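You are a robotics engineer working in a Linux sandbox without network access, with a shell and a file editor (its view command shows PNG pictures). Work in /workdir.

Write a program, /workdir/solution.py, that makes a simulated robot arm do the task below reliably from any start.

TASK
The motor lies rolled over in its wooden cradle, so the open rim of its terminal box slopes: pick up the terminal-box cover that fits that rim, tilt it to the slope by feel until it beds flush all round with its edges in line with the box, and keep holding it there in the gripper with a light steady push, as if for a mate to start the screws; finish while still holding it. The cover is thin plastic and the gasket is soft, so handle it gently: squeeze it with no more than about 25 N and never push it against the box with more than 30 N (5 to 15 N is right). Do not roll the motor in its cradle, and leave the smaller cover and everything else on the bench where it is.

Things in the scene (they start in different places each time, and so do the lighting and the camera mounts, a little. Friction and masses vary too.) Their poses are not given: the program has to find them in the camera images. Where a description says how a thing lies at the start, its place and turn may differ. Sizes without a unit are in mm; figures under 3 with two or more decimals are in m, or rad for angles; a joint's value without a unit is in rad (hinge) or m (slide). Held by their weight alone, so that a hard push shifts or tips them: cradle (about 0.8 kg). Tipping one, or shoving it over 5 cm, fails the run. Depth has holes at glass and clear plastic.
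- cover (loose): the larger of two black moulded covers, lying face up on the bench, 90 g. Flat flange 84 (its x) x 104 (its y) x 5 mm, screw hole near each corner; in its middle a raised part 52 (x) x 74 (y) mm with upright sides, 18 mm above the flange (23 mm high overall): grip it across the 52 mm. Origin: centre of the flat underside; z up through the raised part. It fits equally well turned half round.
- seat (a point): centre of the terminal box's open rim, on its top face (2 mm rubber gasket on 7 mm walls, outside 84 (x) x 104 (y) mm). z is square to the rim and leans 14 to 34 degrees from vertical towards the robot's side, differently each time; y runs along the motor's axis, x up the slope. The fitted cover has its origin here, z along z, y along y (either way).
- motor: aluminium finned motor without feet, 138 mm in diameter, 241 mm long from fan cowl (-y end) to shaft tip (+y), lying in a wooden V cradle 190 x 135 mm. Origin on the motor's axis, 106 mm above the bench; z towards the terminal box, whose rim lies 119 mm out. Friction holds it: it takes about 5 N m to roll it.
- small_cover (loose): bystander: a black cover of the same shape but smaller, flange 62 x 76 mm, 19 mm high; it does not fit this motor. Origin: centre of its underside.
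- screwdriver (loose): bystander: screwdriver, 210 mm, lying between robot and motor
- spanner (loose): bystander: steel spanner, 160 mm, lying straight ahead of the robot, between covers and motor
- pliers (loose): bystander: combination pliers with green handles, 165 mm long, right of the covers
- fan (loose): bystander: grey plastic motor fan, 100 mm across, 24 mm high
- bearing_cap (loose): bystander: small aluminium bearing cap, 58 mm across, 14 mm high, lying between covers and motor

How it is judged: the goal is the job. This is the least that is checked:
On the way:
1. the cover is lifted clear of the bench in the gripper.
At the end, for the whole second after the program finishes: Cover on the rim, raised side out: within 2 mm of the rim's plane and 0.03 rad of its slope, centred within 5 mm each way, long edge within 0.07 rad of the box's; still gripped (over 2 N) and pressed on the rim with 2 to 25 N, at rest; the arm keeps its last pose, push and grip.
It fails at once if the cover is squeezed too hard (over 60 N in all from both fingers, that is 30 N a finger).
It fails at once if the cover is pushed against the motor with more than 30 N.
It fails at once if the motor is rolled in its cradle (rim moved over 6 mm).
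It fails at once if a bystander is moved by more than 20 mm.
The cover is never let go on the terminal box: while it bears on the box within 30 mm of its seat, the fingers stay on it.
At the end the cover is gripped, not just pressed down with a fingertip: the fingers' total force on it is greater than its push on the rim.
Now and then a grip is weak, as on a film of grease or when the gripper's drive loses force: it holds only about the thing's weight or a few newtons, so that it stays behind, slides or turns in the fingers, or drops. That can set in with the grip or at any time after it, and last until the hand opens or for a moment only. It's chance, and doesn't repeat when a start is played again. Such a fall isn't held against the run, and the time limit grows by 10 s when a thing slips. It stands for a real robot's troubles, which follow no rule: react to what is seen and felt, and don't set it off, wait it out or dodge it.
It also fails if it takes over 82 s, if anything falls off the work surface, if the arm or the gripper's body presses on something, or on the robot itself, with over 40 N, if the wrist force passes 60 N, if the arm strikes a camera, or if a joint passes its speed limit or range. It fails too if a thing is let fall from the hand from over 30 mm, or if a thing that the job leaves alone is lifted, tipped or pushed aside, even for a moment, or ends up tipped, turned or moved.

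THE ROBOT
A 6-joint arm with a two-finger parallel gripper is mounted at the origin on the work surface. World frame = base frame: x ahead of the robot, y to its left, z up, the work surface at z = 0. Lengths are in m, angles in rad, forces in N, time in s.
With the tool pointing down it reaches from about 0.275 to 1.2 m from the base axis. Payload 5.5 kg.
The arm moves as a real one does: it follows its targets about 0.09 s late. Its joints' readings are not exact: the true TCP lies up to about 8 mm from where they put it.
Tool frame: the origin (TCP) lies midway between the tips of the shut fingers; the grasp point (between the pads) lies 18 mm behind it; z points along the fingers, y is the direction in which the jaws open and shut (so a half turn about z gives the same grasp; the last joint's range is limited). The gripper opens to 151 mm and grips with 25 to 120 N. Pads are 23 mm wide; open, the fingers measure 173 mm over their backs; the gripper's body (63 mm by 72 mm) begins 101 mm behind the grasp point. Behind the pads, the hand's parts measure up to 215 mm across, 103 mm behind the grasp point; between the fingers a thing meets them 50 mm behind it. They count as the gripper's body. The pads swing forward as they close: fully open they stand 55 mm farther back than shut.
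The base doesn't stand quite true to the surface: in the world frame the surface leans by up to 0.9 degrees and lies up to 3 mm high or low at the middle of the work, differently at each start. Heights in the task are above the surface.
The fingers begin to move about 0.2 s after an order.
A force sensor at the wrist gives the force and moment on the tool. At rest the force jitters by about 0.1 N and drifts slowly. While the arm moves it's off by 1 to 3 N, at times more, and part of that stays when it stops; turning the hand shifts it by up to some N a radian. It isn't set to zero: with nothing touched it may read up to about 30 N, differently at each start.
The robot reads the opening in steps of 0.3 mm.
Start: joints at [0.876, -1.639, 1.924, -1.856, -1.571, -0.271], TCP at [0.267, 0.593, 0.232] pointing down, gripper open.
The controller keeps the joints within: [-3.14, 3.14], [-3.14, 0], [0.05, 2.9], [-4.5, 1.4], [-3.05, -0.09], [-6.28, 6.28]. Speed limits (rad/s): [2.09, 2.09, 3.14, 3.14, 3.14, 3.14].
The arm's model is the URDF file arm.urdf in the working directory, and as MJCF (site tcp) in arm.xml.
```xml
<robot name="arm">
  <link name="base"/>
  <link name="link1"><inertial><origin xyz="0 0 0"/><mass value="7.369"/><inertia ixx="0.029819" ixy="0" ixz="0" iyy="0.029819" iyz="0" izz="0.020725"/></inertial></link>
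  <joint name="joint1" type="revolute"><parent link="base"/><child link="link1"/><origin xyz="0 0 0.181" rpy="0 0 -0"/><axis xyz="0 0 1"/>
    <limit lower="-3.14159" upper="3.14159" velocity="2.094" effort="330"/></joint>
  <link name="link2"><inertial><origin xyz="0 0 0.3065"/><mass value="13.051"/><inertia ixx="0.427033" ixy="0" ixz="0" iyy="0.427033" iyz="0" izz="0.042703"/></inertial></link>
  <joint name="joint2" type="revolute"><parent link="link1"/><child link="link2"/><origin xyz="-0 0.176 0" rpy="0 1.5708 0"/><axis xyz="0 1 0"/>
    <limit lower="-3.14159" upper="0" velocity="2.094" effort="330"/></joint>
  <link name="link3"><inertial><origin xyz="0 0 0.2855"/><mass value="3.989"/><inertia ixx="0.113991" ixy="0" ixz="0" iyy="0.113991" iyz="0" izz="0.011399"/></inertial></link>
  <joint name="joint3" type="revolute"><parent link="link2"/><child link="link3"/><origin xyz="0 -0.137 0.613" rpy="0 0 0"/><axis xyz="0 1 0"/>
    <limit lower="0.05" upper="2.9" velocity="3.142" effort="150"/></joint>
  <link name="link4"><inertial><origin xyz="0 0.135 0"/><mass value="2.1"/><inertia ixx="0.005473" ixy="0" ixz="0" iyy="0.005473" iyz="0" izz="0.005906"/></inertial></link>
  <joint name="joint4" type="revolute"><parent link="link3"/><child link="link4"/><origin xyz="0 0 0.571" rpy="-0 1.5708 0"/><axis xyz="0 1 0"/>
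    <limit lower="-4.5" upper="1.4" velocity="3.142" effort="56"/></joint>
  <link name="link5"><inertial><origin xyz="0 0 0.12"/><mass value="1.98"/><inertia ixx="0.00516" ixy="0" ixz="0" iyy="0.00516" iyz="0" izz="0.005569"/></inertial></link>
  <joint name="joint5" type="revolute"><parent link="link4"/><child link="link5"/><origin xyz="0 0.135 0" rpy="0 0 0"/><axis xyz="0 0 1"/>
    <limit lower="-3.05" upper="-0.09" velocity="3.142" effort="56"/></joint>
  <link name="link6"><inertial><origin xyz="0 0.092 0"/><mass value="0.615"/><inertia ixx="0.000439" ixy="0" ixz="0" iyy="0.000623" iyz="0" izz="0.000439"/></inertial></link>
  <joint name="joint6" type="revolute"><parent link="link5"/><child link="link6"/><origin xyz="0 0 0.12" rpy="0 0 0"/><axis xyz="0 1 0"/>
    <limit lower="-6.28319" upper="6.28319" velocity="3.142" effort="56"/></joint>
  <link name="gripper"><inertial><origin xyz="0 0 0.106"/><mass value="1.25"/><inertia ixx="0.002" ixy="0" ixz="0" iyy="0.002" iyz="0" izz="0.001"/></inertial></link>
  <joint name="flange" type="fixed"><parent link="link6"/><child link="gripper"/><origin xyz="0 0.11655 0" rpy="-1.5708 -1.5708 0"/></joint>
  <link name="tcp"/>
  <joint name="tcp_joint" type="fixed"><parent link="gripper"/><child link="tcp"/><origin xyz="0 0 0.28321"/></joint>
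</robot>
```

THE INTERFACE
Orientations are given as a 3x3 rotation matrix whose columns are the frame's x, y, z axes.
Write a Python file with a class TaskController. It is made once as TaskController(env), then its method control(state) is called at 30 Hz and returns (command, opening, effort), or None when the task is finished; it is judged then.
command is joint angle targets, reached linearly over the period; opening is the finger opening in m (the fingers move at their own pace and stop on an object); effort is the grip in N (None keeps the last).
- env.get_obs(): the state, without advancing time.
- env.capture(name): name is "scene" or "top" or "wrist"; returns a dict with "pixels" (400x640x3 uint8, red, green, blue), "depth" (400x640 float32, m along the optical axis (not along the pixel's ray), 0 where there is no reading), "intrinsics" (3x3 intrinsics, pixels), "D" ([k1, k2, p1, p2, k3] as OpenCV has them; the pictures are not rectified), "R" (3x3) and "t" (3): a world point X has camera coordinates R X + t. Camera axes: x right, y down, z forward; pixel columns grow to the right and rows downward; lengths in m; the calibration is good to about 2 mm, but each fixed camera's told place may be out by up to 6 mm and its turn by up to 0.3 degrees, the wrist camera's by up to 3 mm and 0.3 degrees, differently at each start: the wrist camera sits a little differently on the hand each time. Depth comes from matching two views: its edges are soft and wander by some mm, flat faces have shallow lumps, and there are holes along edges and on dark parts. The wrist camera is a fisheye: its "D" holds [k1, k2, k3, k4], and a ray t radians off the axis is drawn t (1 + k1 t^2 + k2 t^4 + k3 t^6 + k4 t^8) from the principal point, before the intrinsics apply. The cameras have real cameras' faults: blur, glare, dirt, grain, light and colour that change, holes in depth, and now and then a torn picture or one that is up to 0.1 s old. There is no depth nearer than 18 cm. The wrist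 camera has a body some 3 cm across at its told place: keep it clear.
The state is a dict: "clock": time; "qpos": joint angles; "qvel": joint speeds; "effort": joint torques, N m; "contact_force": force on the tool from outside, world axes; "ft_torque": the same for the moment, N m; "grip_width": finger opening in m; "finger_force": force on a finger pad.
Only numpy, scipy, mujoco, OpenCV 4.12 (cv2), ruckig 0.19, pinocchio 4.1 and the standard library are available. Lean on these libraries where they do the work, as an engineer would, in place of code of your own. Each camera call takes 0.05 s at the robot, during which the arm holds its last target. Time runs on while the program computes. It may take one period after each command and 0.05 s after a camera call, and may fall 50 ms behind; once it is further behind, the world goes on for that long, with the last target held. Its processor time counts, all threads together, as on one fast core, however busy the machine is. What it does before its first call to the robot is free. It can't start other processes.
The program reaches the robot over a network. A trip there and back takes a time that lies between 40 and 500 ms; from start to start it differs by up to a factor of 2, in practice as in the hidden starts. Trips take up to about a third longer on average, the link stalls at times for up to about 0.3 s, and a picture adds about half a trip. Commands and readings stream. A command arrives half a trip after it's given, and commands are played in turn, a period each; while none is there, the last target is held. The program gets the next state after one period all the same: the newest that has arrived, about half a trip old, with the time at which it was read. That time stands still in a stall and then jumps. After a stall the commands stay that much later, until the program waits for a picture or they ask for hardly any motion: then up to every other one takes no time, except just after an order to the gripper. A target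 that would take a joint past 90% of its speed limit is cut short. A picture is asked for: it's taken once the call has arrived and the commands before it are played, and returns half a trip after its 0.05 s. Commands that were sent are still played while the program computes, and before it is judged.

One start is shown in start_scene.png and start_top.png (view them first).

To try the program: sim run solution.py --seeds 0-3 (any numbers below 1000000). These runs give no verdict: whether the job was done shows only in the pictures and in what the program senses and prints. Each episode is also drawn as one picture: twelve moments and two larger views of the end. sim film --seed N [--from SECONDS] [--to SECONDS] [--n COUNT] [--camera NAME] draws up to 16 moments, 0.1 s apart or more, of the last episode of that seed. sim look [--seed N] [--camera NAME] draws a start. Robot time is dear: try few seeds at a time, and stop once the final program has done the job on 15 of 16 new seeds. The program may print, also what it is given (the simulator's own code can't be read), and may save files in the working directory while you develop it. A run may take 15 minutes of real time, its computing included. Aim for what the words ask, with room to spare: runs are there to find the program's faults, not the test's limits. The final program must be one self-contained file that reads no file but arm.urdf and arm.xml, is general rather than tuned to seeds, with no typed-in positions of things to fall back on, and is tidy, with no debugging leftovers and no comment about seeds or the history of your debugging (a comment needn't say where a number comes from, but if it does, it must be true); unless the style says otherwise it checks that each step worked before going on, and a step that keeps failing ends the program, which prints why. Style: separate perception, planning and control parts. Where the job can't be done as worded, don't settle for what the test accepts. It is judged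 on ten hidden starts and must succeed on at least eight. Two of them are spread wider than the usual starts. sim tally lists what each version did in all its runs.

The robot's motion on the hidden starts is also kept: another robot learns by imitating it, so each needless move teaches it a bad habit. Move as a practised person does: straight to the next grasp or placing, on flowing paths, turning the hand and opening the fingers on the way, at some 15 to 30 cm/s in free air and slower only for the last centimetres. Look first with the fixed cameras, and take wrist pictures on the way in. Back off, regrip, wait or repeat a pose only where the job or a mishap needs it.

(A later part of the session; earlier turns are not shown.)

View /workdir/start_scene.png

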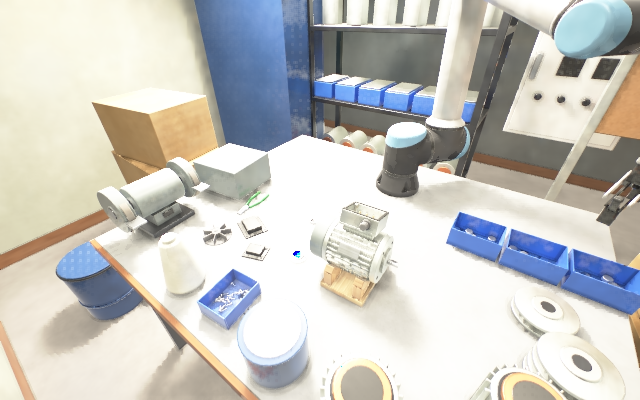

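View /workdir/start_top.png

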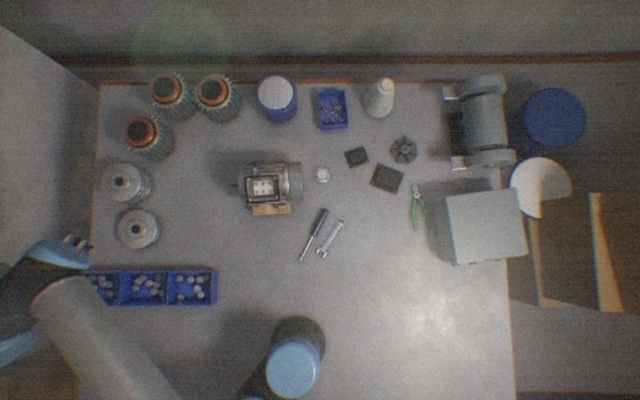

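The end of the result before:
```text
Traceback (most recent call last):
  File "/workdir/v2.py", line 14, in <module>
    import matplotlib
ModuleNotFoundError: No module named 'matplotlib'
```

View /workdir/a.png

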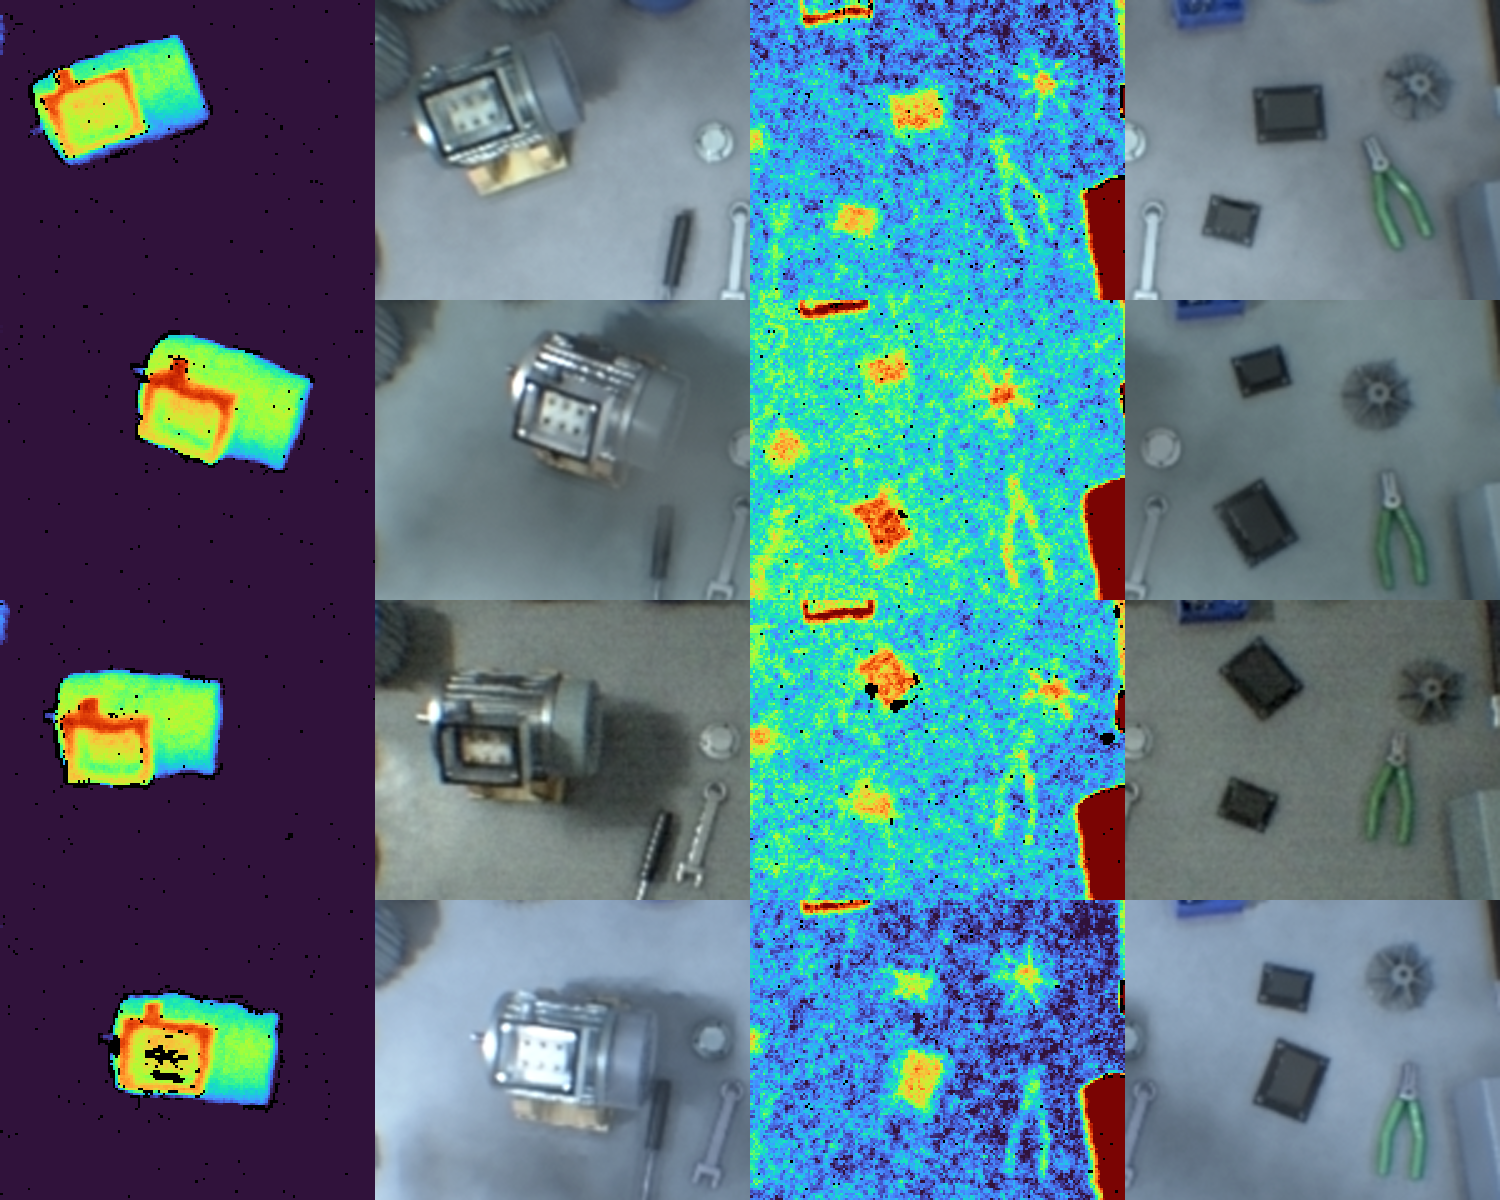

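```bash
cd /workdir; mkdir -p src; cat > src/a_head.py <<'E'
"""Fit the terminal-box cover on the sloping rim of a motor and hold it there.

Perception  finds the bench, the cover and the rim in the camera pictures.
Planning    turns those poses into hand poses and smooth, timed paths.
Control     streams the paths, grips, beds the cover by feel and checks each step.

Poses are 4x4 matrices in the world frame; units are m, rad, N and s.
"""
from collections import deque
from functools import lru_cache

import cv2
import mujoco
import numpy as np
from scipy import ndimage
from scipy.optimize import least_squares
from scipy.spatial.transform import Rotation

cv2.setNumThreads(1)

DT = 1 / 30
UP = np.array([0.0, 0.0, 1.0])

# The parts.
FLANGE = np.array([0.042, 0.052])       # half sizes of the cover's flange, and of the rim
FLANGE_HEIGHT = 0.005
BOSS = np.array([0.026, 0.037])         # half sizes of the cover's raised part
COVER_HEIGHT = 0.023
WALL = 0.007
MOTOR_RADIUS = 0.069
AXIS_HEIGHT = 0.106
RIM_RADIUS = 0.119                      # from the motor's axis to the rim


class StepFailed(Exception):
    """A step kept failing; the message says why."""


def make_pose(rotation=np.eye(3), position=(0, 0, 0)):
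    pose = np.eye(4)
    pose[:3, :3], pose[:3, 3] = rotation, position
    return pose


def shift(x=0.0, y=0.0, z=0.0):
    return make_pose(position=(x, y, z))


def turn(x=0.0, y=0.0, z=0.0):
    return make_pose(Rotation.from_rotvec([x, y, z]).as_matrix())


def apply(pose, points):
    return points @ pose[:3, :3].T + pose[:3, 3]


def rotvec(pose):
    return Rotation.from_matrix(pose[:3, :3]).as_rotvec()


def angle_between(a, b):
    return float(np.arctan2(np.linalg.norm(np.cross(a, b)), np.dot(a, b)))


inv = np.linalg.inv


E
cat > src/b_coarse.py <<'E'
# ---------------------------------------------------------------- perception

@lru_cache(maxsize=4)
def pixel_rays(intrinsics, distortion, shape):
    """The ray (x, y, 1) of every pixel, in the camera frame."""
    grid = np.dstack(np.meshgrid(np.arange(shape[1]), np.arange(shape[0]))).astype(np.float64)
    undistort = cv2.fisheye.undistortPoints if len(distortion) == 4 else cv2.undistortPoints
    flat = undistort(grid.reshape(-1, 1, 2), np.reshape(intrinsics, (3, 3)), np.array(distortion))
    return np.dstack([flat.reshape(*shape, 2), np.ones(shape)])


class View:
    """One picture with its depth, and the geometry of the camera that took it."""

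    def __init__(self, capture):
        self.intrinsics = np.asarray(capture["intrinsics"], float)
        self.distortion = np.asarray(capture["D"], float)
        self.from_world = make_pose(capture["R"], capture["t"])
        self.pose = inv(self.from_world)
        self.grey = cv2.cvtColor(capture["pixels"], cv2.COLOR_RGB2GRAY).astype(np.float32)
        self.depth = capture["depth"]
        self.valid = self.depth > 0
        rays = pixel_rays(tuple(self.intrinsics.ravel()), tuple(self.distortion), self.depth.shape)
        self.cloud = apply(self.pose, rays * self.depth[..., None])
        self.points = self.cloud[self.valid]

    def project(self, points):
        """Pixel (column, row) of world points."""
        local = apply(self.from_world, points)
        flat = local[..., :2] / np.maximum(local[..., 2:], 1e-3)
        radius = np.maximum(np.linalg.norm(flat, axis=-1, keepdims=True), 1e-9)
        if len(self.distortion) == 4:
            angle = np.arctan(radius)
            flat = flat * angle / radius * np.polyval([*self.distortion[::-1], 1], angle ** 2)
        else:
            k1, k2, p1, p2, k3 = self.distortion
            cross = 2 * flat[..., :1] * flat[..., 1:]
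            flat = (flat * np.polyval([k3, k2, k1, 1], radius ** 2)
                    + cross * [p1, p2] + (radius ** 2 + 2 * flat ** 2) * [p2, p1])
        return flat * np.diag(self.intrinsics)[:2] + self.intrinsics[:2, 2]

    def sample(self, image, points):
        """Values of an image at the world points (rows x columns x 3); NaN outside it."""
        pixels = self.project(points).astype(np.float32)
        return cv2.remap(image, pixels, None, cv2.INTER_LINEAR, borderValue=np.nan)


def fit_plane(points, tolerances):
    """Coefficients of z = a x + b y + c, dropping outliers at each tolerance in turn."""
    design = np.c_[points[:, :2], np.ones(len(points))]
    plane = np.array([0, 0, np.median(points[:, 2])])
    for tolerance in tolerances:
        near = np.abs(design @ plane - points[:, 2]) < tolerance
        if near.sum() >= 3:
            plane = np.linalg.lstsq(design[near], points[near, 2], rcond=None)[0]
    return plane


def plane_pose(plane, x=0.0, y=0.0):
    """A frame on the plane above (x, y), with z along the plane's normal."""
    return shift(x, y, plane @ [x, y, 1]) @ turn(np.arctan(plane[1]), -np.arctan(plane[0]))


def grid_points(low, high, step):
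    """Points of a level grid: columns along x, rows along y."""
    x, y = np.meshgrid(np.arange(low[0], high[0], step), np.arange(low[1], high[1], step))
    return np.dstack([x, y, np.zeros_like(x)])


class Bench:
    """The work surface and a map of the heights on it, from a fixed camera."""

    LOW, HIGH, CELL = np.array([0.15, -0.7]), np.array([1.1, 0.7]), 0.005
    CEILING = 0.27                      # anything higher is the arm

    def __init__(self, view):
        self.view = view
        points = view.points
        points = points[np.all((points[:, :2] > self.LOW) & (points[:, :2] < self.HIGH), axis=1)]
        low = points[np.abs(points[:, 2]) < 0.03]
        self.pose = plane_pose(fit_plane(low[::7], (0.02, 0.01, 0.006, 0.005)))
        points = apply(inv(self.pose), points)
        self.points = points[(points[:, 2] > -0.02) & (points[:, 2] < self.CEILING)]
        self.heights = np.zeros(np.ceil((self.HIGH - self.LOW) / self.CELL).astype(int) + 1, np.float32)
        np.maximum.at(self.heights, self.cells(self.points), self.points[:, 2])
        self.heights = cv2.medianBlur(self.heights, 3)

    def cells(self, points):
        index = np.round((points[..., :2] - self.LOW) / self.CELL).astype(int)
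        index = np.clip(index, 0, np.array(self.heights.shape) - 1)
        return index[..., 0], index[..., 1]


def rectangle_distance(xy, half):
    """Signed distance from a rectangle's outline, negative inside."""
    excess = np.abs(xy) - half
    return np.linalg.norm(np.maximum(excess, 0), axis=-1) + np.minimum(excess.max(axis=-1), 0)


def locate_cover(bench):
    """Rough pose of the large cover: a dark rectangle of its size with a raised middle."""
    step, low, high = 0.003, bench.LOW, bench.HIGH
    grid = grid_points(low, high, step) + UP * FLANGE_HEIGHT
    grey = np.nan_to_num(bench.view.sample(bench.view.grey, apply(bench.pose, grid)), nan=255.0)
    grey = cv2.GaussianBlur(grey, (0, 0), 1.0)
    darkness = grey / (cv2.morphologyEx(grey, cv2.MORPH_CLOSE, np.ones((51, 51))) + 1)
    best, best_error = None, 0.3
    for level in np.arange(0.3, 0.95, 0.06):
        mask = cv2.morphologyEx((darkness < level).astype(np.uint8), cv2.MORPH_OPEN, np.ones((3, 3)))
        for outline in cv2.findContours(mask, cv2.RETR_EXTERNAL, cv2.CHAIN_APPROX_SIMPLE)[0]:
            centre, sides, degrees = cv2.minAreaRect(outline)
            if min(sides) < 10:
                continue
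            error = (np.abs((np.sort(sides) + 0.5) * step / (2 * FLANGE) - 1).sum()
                     + 1 - cv2.contourArea(outline) / np.prod(sides))
            if error >= best_error:
                continue
            yaw = np.radians(degrees) + (np.pi / 2 if sides[0] > sides[1] else 0)
            pose = shift(*(low + step * np.array(centre))) @ turn(z=yaw)
            middle = apply(pose, grid_points(-0.6 * BOSS, 0.6 * BOSS, 0.004))
            around = apply(pose, grid_points(-1.3 * FLANGE, 1.3 * FLANGE, 0.008))
            if (0.012 < np.percentile(bench.heights[bench.cells(middle)], 75) < 0.04
                    and np.percentile(bench.heights[bench.cells(around)], 30) < 0.014):
                best, best_error = bench.pose @ pose, error
    return best


def seat_on_bench(x, y, yaw, roll):
    """The seat's pose, in the bench frame, of a motor rolled towards its own -x side."""
    return shift(x, y, AXIS_HEIGHT + RIM_RADIUS * np.cos(roll)) @ turn(z=yaw) @ turn(y=-roll)


def motor_distance(points):
    """Distance of points, given in the seat's frame, from the motor's body, box or terminals."""
    body = np.abs(np.hypot(points[:, 0], points[:, 2] + RIM_RADIUS) - MOTOR_RADIUS + 0.003)
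    outline = rectangle_distance(points[:, :2], FLANGE)
    walls = np.hypot(np.maximum(np.abs(outline + WALL / 2) - 0.002, 0), np.maximum(points[:, 2], 0))
    inside = np.hypot(np.maximum(outline + WALL, 0), np.maximum(points[:, 2] + 0.015, 0))
    return np.minimum(np.where(outline > 0, body, np.inf), np.minimum(walls, inside))


def locate_seat(bench):
    """Rough pose of the seat, by fitting the motor's shape to each tall thing of its size."""
    labels, count = ndimage.label(bench.heights > 0.152)
    tall = bench.points[bench.points[:, 2] > 0.135]
    best, best_error = None, 0.004
    for label in range(1, count + 1):
        region = labels == label
        if not 0.010 < region.sum() * bench.CELL ** 2 < 0.04:
            continue
        points = tall[ndimage.binary_dilation(region, iterations=2)[bench.cells(tall)]]
        points = points[::max(1, len(points) // 700)]
        box = points[points[:, 2] > AXIS_HEIGHT + MOTOR_RADIUS + 0.012]
        if len(box) < 30:
            continue
        axis = np.linalg.eigh(np.cov(points[:, :2].T))[1][:, 1]
        centre = box[:, :2].mean(axis=0)
        for sign in (1, -1):
            yaw = np.arctan2(-sign * axis[0], sign * axis[1])
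            fit = least_squares(lambda p: motor_distance(apply(inv(seat_on_bench(*p)), points)),
                                [*centre, yaw, 0.4], loss="soft_l1", f_scale=0.002,
                                x_scale=[0.01, 0.01, 0.1, 0.1], max_nfev=25)
            error = np.minimum(fit.fun, 0.015).mean()
            if error < best_error and 0.08 < fit.x[3] < 0.8:
                best, best_error = bench.pose @ seat_on_bench(*fit.x), error
    return best


E
cat > t1.py <<'E'
import pickle,glob,time
exec(open('src/a_head.py').read()+open('src/b_coarse.py').read())
def draw(im,v,T,half,z=0,col=(0,0,255),s=1):
    P=np.array([[1,1],[1,-1],[-1,-1],[-1,1]])*half
    px=(v.project(apply(T,np.c_[P,np.full(4,z)]))+.5)*s-.5
    cv2.polylines(im,[np.round(px*16).astype('i4')],True,col,1,cv2.LINE_AA,4)
np.set_printoptions(precision=3,suppress=True)
if __name__=='__main__':
  rows=[]
  for f in sorted(glob.glob('d/g_*.pkl')):
    d=pickle.load(open(f,'rb'))
    for c in d['top']+d['scene'][:1]:
        t=time.time();v=View(c);b=Bench(v);t1=time.time();C=locate_cover(b);t2=time.time();S=locate_seat(b);t3=time.time()
        print(f[-8:],np.array([t1-t,t2-t1,t3-t2]),None if C is None else (C[:3,3],round(np.degrees(np.arctan2(C[1,0],C[0,0]))%180)),None if S is None else (S[:3,3],np.degrees([np.arccos(S[2,2]),np.arctan2(-S[0,1],S[1,1])])))
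        if c is d['top'][0]:
            im=cv2.resize(c['pixels'][...,::-1],None,fx=2,fy=2)
            if C is not None: draw(im,v,C,FLANGE,.005,s=2)
            if S is not None: draw(im,v,S,FLANGE,s=2)
            rows.append(im[240:500,320:820])
  cv2.imwrite('a.png',np.vstack([np.hstack(rows[i:i+3]) for i in (0,3,6,9)]))
E
OMP_NUM_THREADS=1 python t1.py
```

View /workdir/a.png

```text
0654.pkl [0.071 0.025 0.065] (array([ 0.621, -0.242, -0.006]), 0) (array([0.584, 0.3  , 0.215]), array([19.992, 16.541]))
0654.pkl [0.032 0.021 0.043] (array([ 0.621, -0.242, -0.005]), 0) (array([0.584, 0.299, 0.215]), array([19.335, 17.481]))
0654.pkl [0.053 0.02  0.087] (array([ 0.631, -0.246, -0.005]), 2) (array([0.594, 0.291, 0.215]), array([18.107, 16.935]))
6842.pkl [0.027 0.023 0.064] (array([ 0.461, -0.2  ,  0.002]), 121) (array([0.571, 0.168, 0.214]), array([ 30.415, -22.095]))
6842.pkl [0.026 0.02  0.05 ] (array([ 0.461, -0.2  ,  0.002]), 121) (array([0.571, 0.166, 0.214]), array([ 30.264, -22.225]))
6842.pkl [0.026 0.022 0.026] (array([ 0.678, -0.214,  0.003]), 18) (array([0.565, 0.171, 0.218]), array([ 28.085, -18.916]))
5191.pkl [0.024 0.021 0.068] (array([ 0.685, -0.212,  0.   ]), 130) (array([0.524, 0.272, 0.213]), array([31.353, -2.62 ]))
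5191.pkl [0.024 0.024 0.058] (array([ 0.685, -0.213,  0.   ]), 135) (array([0.524, 0.273, 0.213]), array([31.549, -4.04 ]))
5191.pkl [0.025 0.02  0.068] (array([ 0.678, -0.206, -0.008]), 132) None
2774.pkl [0.025 0.024 0.064] (array([ 0.51 , -0.253, -0.007]), 66) (array([0.515, 0.195, 0.219]), array([15.221, -9.933]))
2774.pkl [0.027 0.021 0.041] (array([ 0.51 , -0.253, -0.008]), 66) (array([0.516, 0.194, 0.22 ]), array([14.534, -9.83 ]))
2774.pkl [0.027 0.025 0.065] (array([ 0.519, -0.252,  0.001]), 68) (array([0.521, 0.196, 0.228]), array([13.035, -8.282]))
2062.pkl [0.029 0.02  0.052] (array([ 0.407, -0.128,  0.003]), 45) (array([0.466, 0.234, 0.213]), array([ 31.153, -12.537]))
2062.pkl [0.024 0.023 0.049] (array([ 0.407, -0.128,  0.003]), 45) (array([0.467, 0.235, 0.214]), array([ 30.084, -11.149]))
2062.pkl [0.026 0.021 0.07 ] (array([ 0.411, -0.121, -0.005]), 45) (array([0.539, 0.23 , 0.222]), array([  6.909, 169.446]))
3270.pkl [0.024 0.02  0.054] (array([ 0.506, -0.129, -0.004]), 111) (array([0.56 , 0.192, 0.208]), array([ 25.702, -18.623]))
3270.pkl [0.025 0.019 0.06 ] (array([ 0.507, -0.129, -0.004]), 111) (array([0.56 , 0.193, 0.208]), array([ 25.319, -18.93 ]))
3270.pkl [0.024 0.02  0.027] (array([ 0.511, -0.127,  0.005]), 112) (array([0.561, 0.198, 0.218]), array([ 24.248, -16.361]))
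6399.pkl [0.025 0.021 0.053] (array([ 0.626, -0.303,  0.006]), 80) (array([0.432, 0.211, 0.213]), array([32.661, -6.447]))
6399.pkl [0.026 0.021 0.067] (array([ 0.625, -0.303,  0.006]), 81) (array([0.431, 0.21 , 0.213]), array([32.897, -4.897]))
6399.pkl [0.026 0.024 0.032] (array([ 0.635, -0.298,  0.003]), 80) (array([0.453, 0.247, 0.207]), array([ 36.452, -15.419]))
0494.pkl [0.029 0.02  0.063] (array([ 0.519, -0.122,  0.002]), 21) (array([0.491, 0.239, 0.21 ]), array([30.809, 10.898]))
0494.pkl [0.025 0.022 0.067] (array([ 0.519, -0.122,  0.002]), 22) (array([0.491, 0.239, 0.209]), array([31.094,  9.231]))
0494.pkl [0.027 0.021 0.035] (array([ 0.674, -0.212, -0.001]), 157) (array([0.569, 0.257, 0.221]), array([   8.658, -168.073]))
8205.pkl [0.025 0.021 0.062] (array([ 0.584, -0.158,  0.007]), 37) (array([0.456, 0.255, 0.229]), array([ 19.628, -12.211]))
8205.pkl [0.026 0.021 0.06 ] (array([ 0.584, -0.158,  0.007]), 37) (array([0.456, 0.254, 0.228]), array([ 19.798, -12.7  ]))
8205.pkl [0.026 0.023 0.064] (array([ 0.587, -0.15 ,  0.004]), 37) (array([0.461, 0.268, 0.228]), array([ 18.028, -10.695]))
9627.pkl [0.027 0.021 0.054] (array([ 0.621, -0.196, -0.005]), 59) (array([0.467, 0.288, 0.204]), array([27.545, 10.103]))
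9627.pkl [0.025 0.024 0.058] (array([ 0.621, -0.196, -0.006]), 59) (array([0.468, 0.289, 0.204]), array([27.763,  9.441]))
9627.pkl [0.025 0.021 0.032] (array([ 0.612, -0.192, -0.004]), 60) (array([0.532, 0.3  , 0.219]), array([  11.577, -168.888]))
6648.pkl [0.024 0.02  0.055] (array([ 0.513, -0.173, -0.001]), 144) (array([0.56 , 0.179, 0.216]), array([ 23.999, -15.334]))
6648.pkl [0.024 0.02  0.045] (array([ 0.513, -0.173, -0.001]), 144) (array([0.56 , 0.18 , 0.216]), array([ 24.02 , -15.727]))
6648.pkl [0.025 0.019 0.05 ] (array([ 0.658, -0.209, -0.003]), 174) (array([0.563, 0.191, 0.216]), array([ 22.378, -14.294]))
4745.pkl [0.023 0.019 0.052] (array([ 0.494, -0.332,  0.001]), 129) (array([0.61 , 0.284, 0.217]), array([ 18.273, -20.266]))
4745.pkl [0.022 0.017 0.045] (array([ 0.495, -0.332,  0.001]), 129) (array([0.611, 0.283, 0.217]), array([ 18.362, -21.396]))
4745.pkl [0.026 0.02  0.031] (array([ 0.5  , -0.336, -0.002]), 129) (array([0.619, 0.285, 0.215]), array([ 15.934, -18.723]))
```

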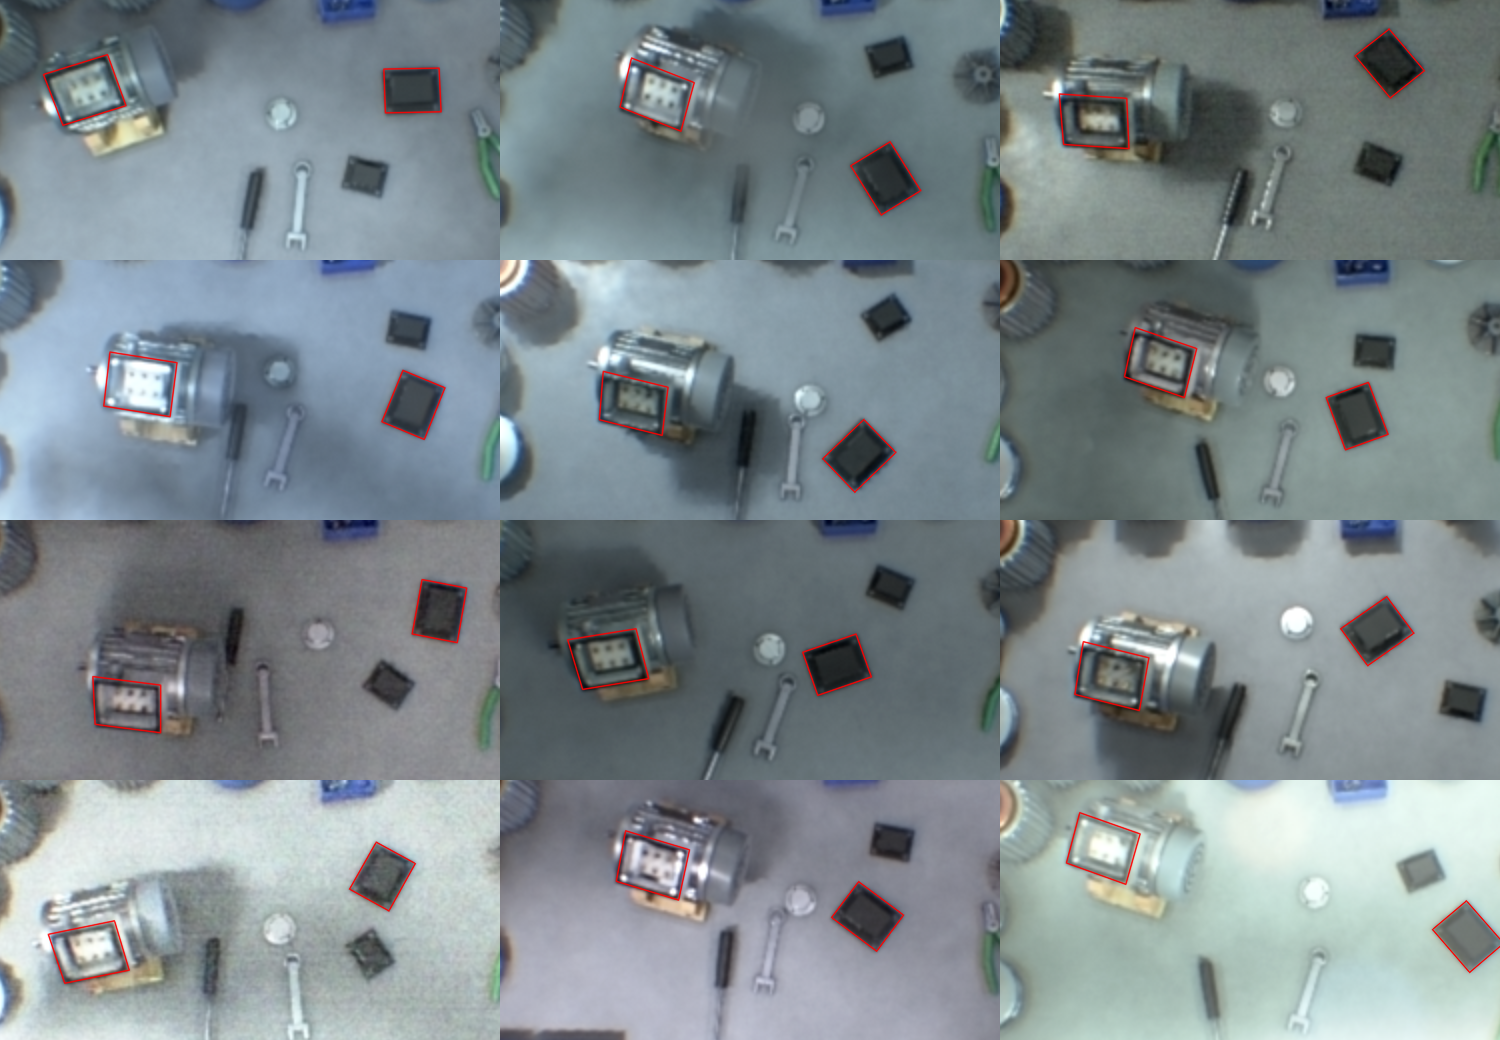

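```bash
cd /workdir; cat > src/d_plan0.py <<'E'
import ruckig
class Arm:
    """Forward and inverse kinematics of the TCP."""

    def __init__(self):
        self.model = mujoco.MjModel.from_xml_path("arm.xml")
        self.data = mujoco.MjData(self.model)

    def forward(self, joints):
        self.data.qpos[:] = joints
        mujoco.mj_kinematics(self.model, self.data)
        return make_pose(self.data.site_xmat[0].reshape(3, 3), self.data.site_xpos[0])

    def inverse(self, pose, guess):
        joints, jacobian = np.array(guess, float), np.zeros((6, 6))
        for _ in range(40):
            now = self.forward(joints)
            error = np.r_[pose[:3, 3] - now[:3, 3], rotvec(pose @ inv(now))]
            if np.abs(error).max() < 1e-6:
                return joints
            mujoco.mj_comPos(self.model, self.data)
            mujoco.mj_jacSite(self.model, self.data, jacobian[:3], jacobian[3:], 0)
            step = np.linalg.solve(jacobian.T @ jacobian + 1e-6 * np.eye(6), jacobian.T @ error)
            joints += step / max(1.0, np.abs(step).max() / 0.3)
        raise StepFailed("ik")

def path(a,b,via=(),v=.28,):
    from scipy.interpolate import BPoly
    P=np.array([a[:3,3],*via,b[:3,3]]);u=np.linspace(0,1,200)
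    c=BPoly(P[:,None,:],[0,1]);X=c(u);s=np.r_[0,np.cumsum(np.linalg.norm(np.diff(X,axis=0),axis=1))]
    r=rotvec(inv(a)@b);L=max(s[-1],np.linalg.norm(r)*.25,1e-4)
    i=ruckig.InputParameter(1);i.target_position=[L];i.max_velocity=[v];i.max_acceleration=[.7];i.max_jerk=[4]
    tr=ruckig.Trajectory(1);ruckig.Ruckig(1).calculate(i,tr)
    for t in np.arange(DT,tr.duration+DT,DT):
        f=tr.at_time(min(t,tr.duration))[0][0]/L
        yield make_pose((a@turn(*(r*f)))[:3,:3],c(np.interp(f*s[-1],s,u)))
import pickle,time
class TaskController:
    def __init__(s,env):
        s.env=env;s.arm=Arm();s.st=env.get_obs();s.q=s.st['qpos'].copy();s.T=s.arm.forward(s.q);s.open=.15;s.g=s.run();s.log=[];s.caps=[];s.tag=''
    def control(s,st):
        s.st=st
        try: next(s.g)
        except StopIteration:
            pickle.dump(dict(log=s.log,caps=s.caps),open('d/e_%d.pkl'%(abs(s.log[0][0]['contact_force'][0])*1e4),'wb'));print('e_%d'%(abs(s.log[0][0]['contact_force'][0])*1e4));return None
        s.log.append((st,s.q.copy(),s.open,s.tag))
        return s.q,s.open,25.
    def go(s,b,via=(),v=.28):
        for T in path(s.T,b,via,v):
            s.T=T;s.q=s.arm.inverse(T,s.q);yield
    def wait(s,n):
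        for _ in range(n):yield
    def cap(s,n,**k):
        c=s.env.capture(n);s.caps.append(dict(c=c,name=n,q=s.q.copy(),T=s.T.copy(),tag=s.tag,**k));return View(c)
    def run(s):
        b=Bench(s.cap('top'));C=locate_cover(b);S=locate_seat(b)
        G=make_pose(np.array([[0,1,0],[1,0,0],[0,0,-1.]]))
        if C[1,1]<0:C=C@turn(z=np.pi)
        A=C@shift(z=.1)@G;s.open=.08;s.tag='go'
        yield from s.go(A,[s.T[:3,3]+[.1,-.2,.15],A[:3,3]+[0,.1,.28]])
        yield from s.wait(5)
        v=s.cap('wrist',C=C)
        P=apply(inv(C),v.points);P=P[np.linalg.norm(P[:,:2],axis=1)<.12]
        pl=fit_plane(P,(.01,.005,.003));print('plane',pl);h=P[:,2]-P[:,:2]@pl[:2]-pl[2]
        Q=P[(h>.018)&(rectangle_distance(P[:,:2],BOSS)<.025)];print('top h',np.median(h[(h>.018)&(rectangle_distance(P[:,:2],BOSS)<.025)]))
        c,sd,a=cv2.minAreaRect(Q[:,:2].astype('f4'));a=(a+45)%90-45;print(c,sd,a)
        C=C@shift(*c,np.median(Q[:,2])-.023)@turn(z=np.radians(a))
        s.tag='down';s.open=.07
        yield from s.go(C@shift(z=.005)@G,v=.2)
        s.tag='close'
        for k in range(40):
            s.open=max(.04,s.open-.001);yield
        s.cap('wrist',C=C)
        s.tag='carry'
        A=S@shift(0,-.085,.105)@G
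        yield from s.go(A,[s.T[:3,3]+[0,0,.25],A[:3,3]+[0,-.15,.03]])
        yield from s.wait(5)
        s.cap('wrist',S=S);s.tag='near'
        yield from s.go(S@shift(0,-.04,.06)@G)
        yield from s.wait(5)
        s.cap('wrist',S=S)
        yield from s.go(S@shift(0,0,.025)@G)
        yield from s.wait(10)
        s.cap('wrist',S=S);s.tag='touch'
        f0=s.st['contact_force'].copy()
        for k in range(450):
            if (s.st['contact_force']-f0)@S[:3,2]>6:break
            s.T=s.T@shift(z=.003*DT);s.q=s.arm.inverse(s.T,s.q);yield
        s.tag='hold'
        yield from s.wait(45)
        s.cap('wrist',S=S)
E
cat src/a_head.py src/b_coarse.py src/d_plan0.py > exp.py; sim run exp.py --seeds 0-3; ls pics
```

```text
seed 0: ran (22.24 s, 0.17 s of it while the program computed)
  peaks (forces smoothed over 0.04 s; joint_speed as a share of its limit): {'wrist_N': 18.81, 'joint_speed': 0.42}
  printed:
    plane [-0.01392478 -0.00744084 -0.00314233]
    top h 0.02323701497257558
    (-0.00024440139532089233, -0.00889507681131363) (0.07628006488084793, 0.1019693911075592) -0.7921905517578125
    e_27407
seed 1: ran (24.42 s, 0.15 s of it while the program computed)
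  peaks (forces smoothed over 0.04 s; joint_speed as a share of its limit): {'wrist_N': 28.49, 'joint_speed': 0.28}
  printed:
    plane [-0.01106069 -0.00128953  0.0006919 ]
    top h 0.023157207363620577
    (0.000288352370262146, -0.009028751403093338) (0.10184098035097122, 0.07704506069421768) 0.9904456734657288
    e_7242
seed 2: ran (23.74 s, 0.17 s of it while the program computed)
  peaks (forces smoothed over 0.04 s; joint_speed as a share of its limit): {'wrist_N': 25.0, 'joint_speed': 0.38}
  printed:
    plane [-0.00959347 -0.00630267 -0.00633277]
    top h 0.023267155795394352
    (0.00020969659090042114, -0.010330643504858017) (0.1019296944141388, 0.07641039043664932) 0.5632428526878357
    e_2061
seed 3: ran (24.37 s, 0.16 s of it while the program computed)
  peaks (forces smoothed over 0.04 s; joint_speed as a share of its limit): {'wrist_N': 30.14, 'joint_speed': 0.82}
  printed:
    plane [-0.00184797  0.01173083 -0.00792794]
    top h 0.023167835762458688
    (0.00011025741696357727, 0.006997320801019669) (0.10178270936012268, 0.07580729573965073) 0.8939411640167236
    e_24502
seed 0 drawn, picture: /workdir/pics/film_16_0.png
seed 1 drawn, picture: /workdir/pics/film_16_1.png
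seed 2 drawn, picture: /workdir/pics/film_16_2.png
seed 3 drawn, picture: /workdir/pics/film_16_3.png
4 run
film_16_0.png
film_16_1.png
film_16_2.png
film_16_3.png
```

View /workdir/pics/film_16_0.png

```bash
cd /workdir; cat > v3.py <<'E'
from t1 import *
rows=[];r2=[]
for f in sorted(glob.glob('d/e_*.pkl')):
    d=pickle.load(open(f,'rb'));r=[];rr=[]
    for k in d['caps'][1:5]:
        c=k['c'];v=View(c);T=k.get('C',k.get('S'))
        z=apply(inv(T),v.cloud)[...,2]
        h=cv2.applyColorMap(np.clip((z+.03)/.06*255,0,255).astype('u1'),cv2.COLORMAP_TURBO);h[~v.valid]=0
        r.append(c['pixels'][:330,130:510,::-1]);rr.append(h[:330,130:510])
    rows.append(np.hstack(r));r2.append(np.hstack(rr))
cv2.imwrite('a.png',np.vstack(rows));cv2.imwrite('b.png',np.vstack(r2))
E
python v3.py
```

View /workdir/a.png

View /workdir/b.png

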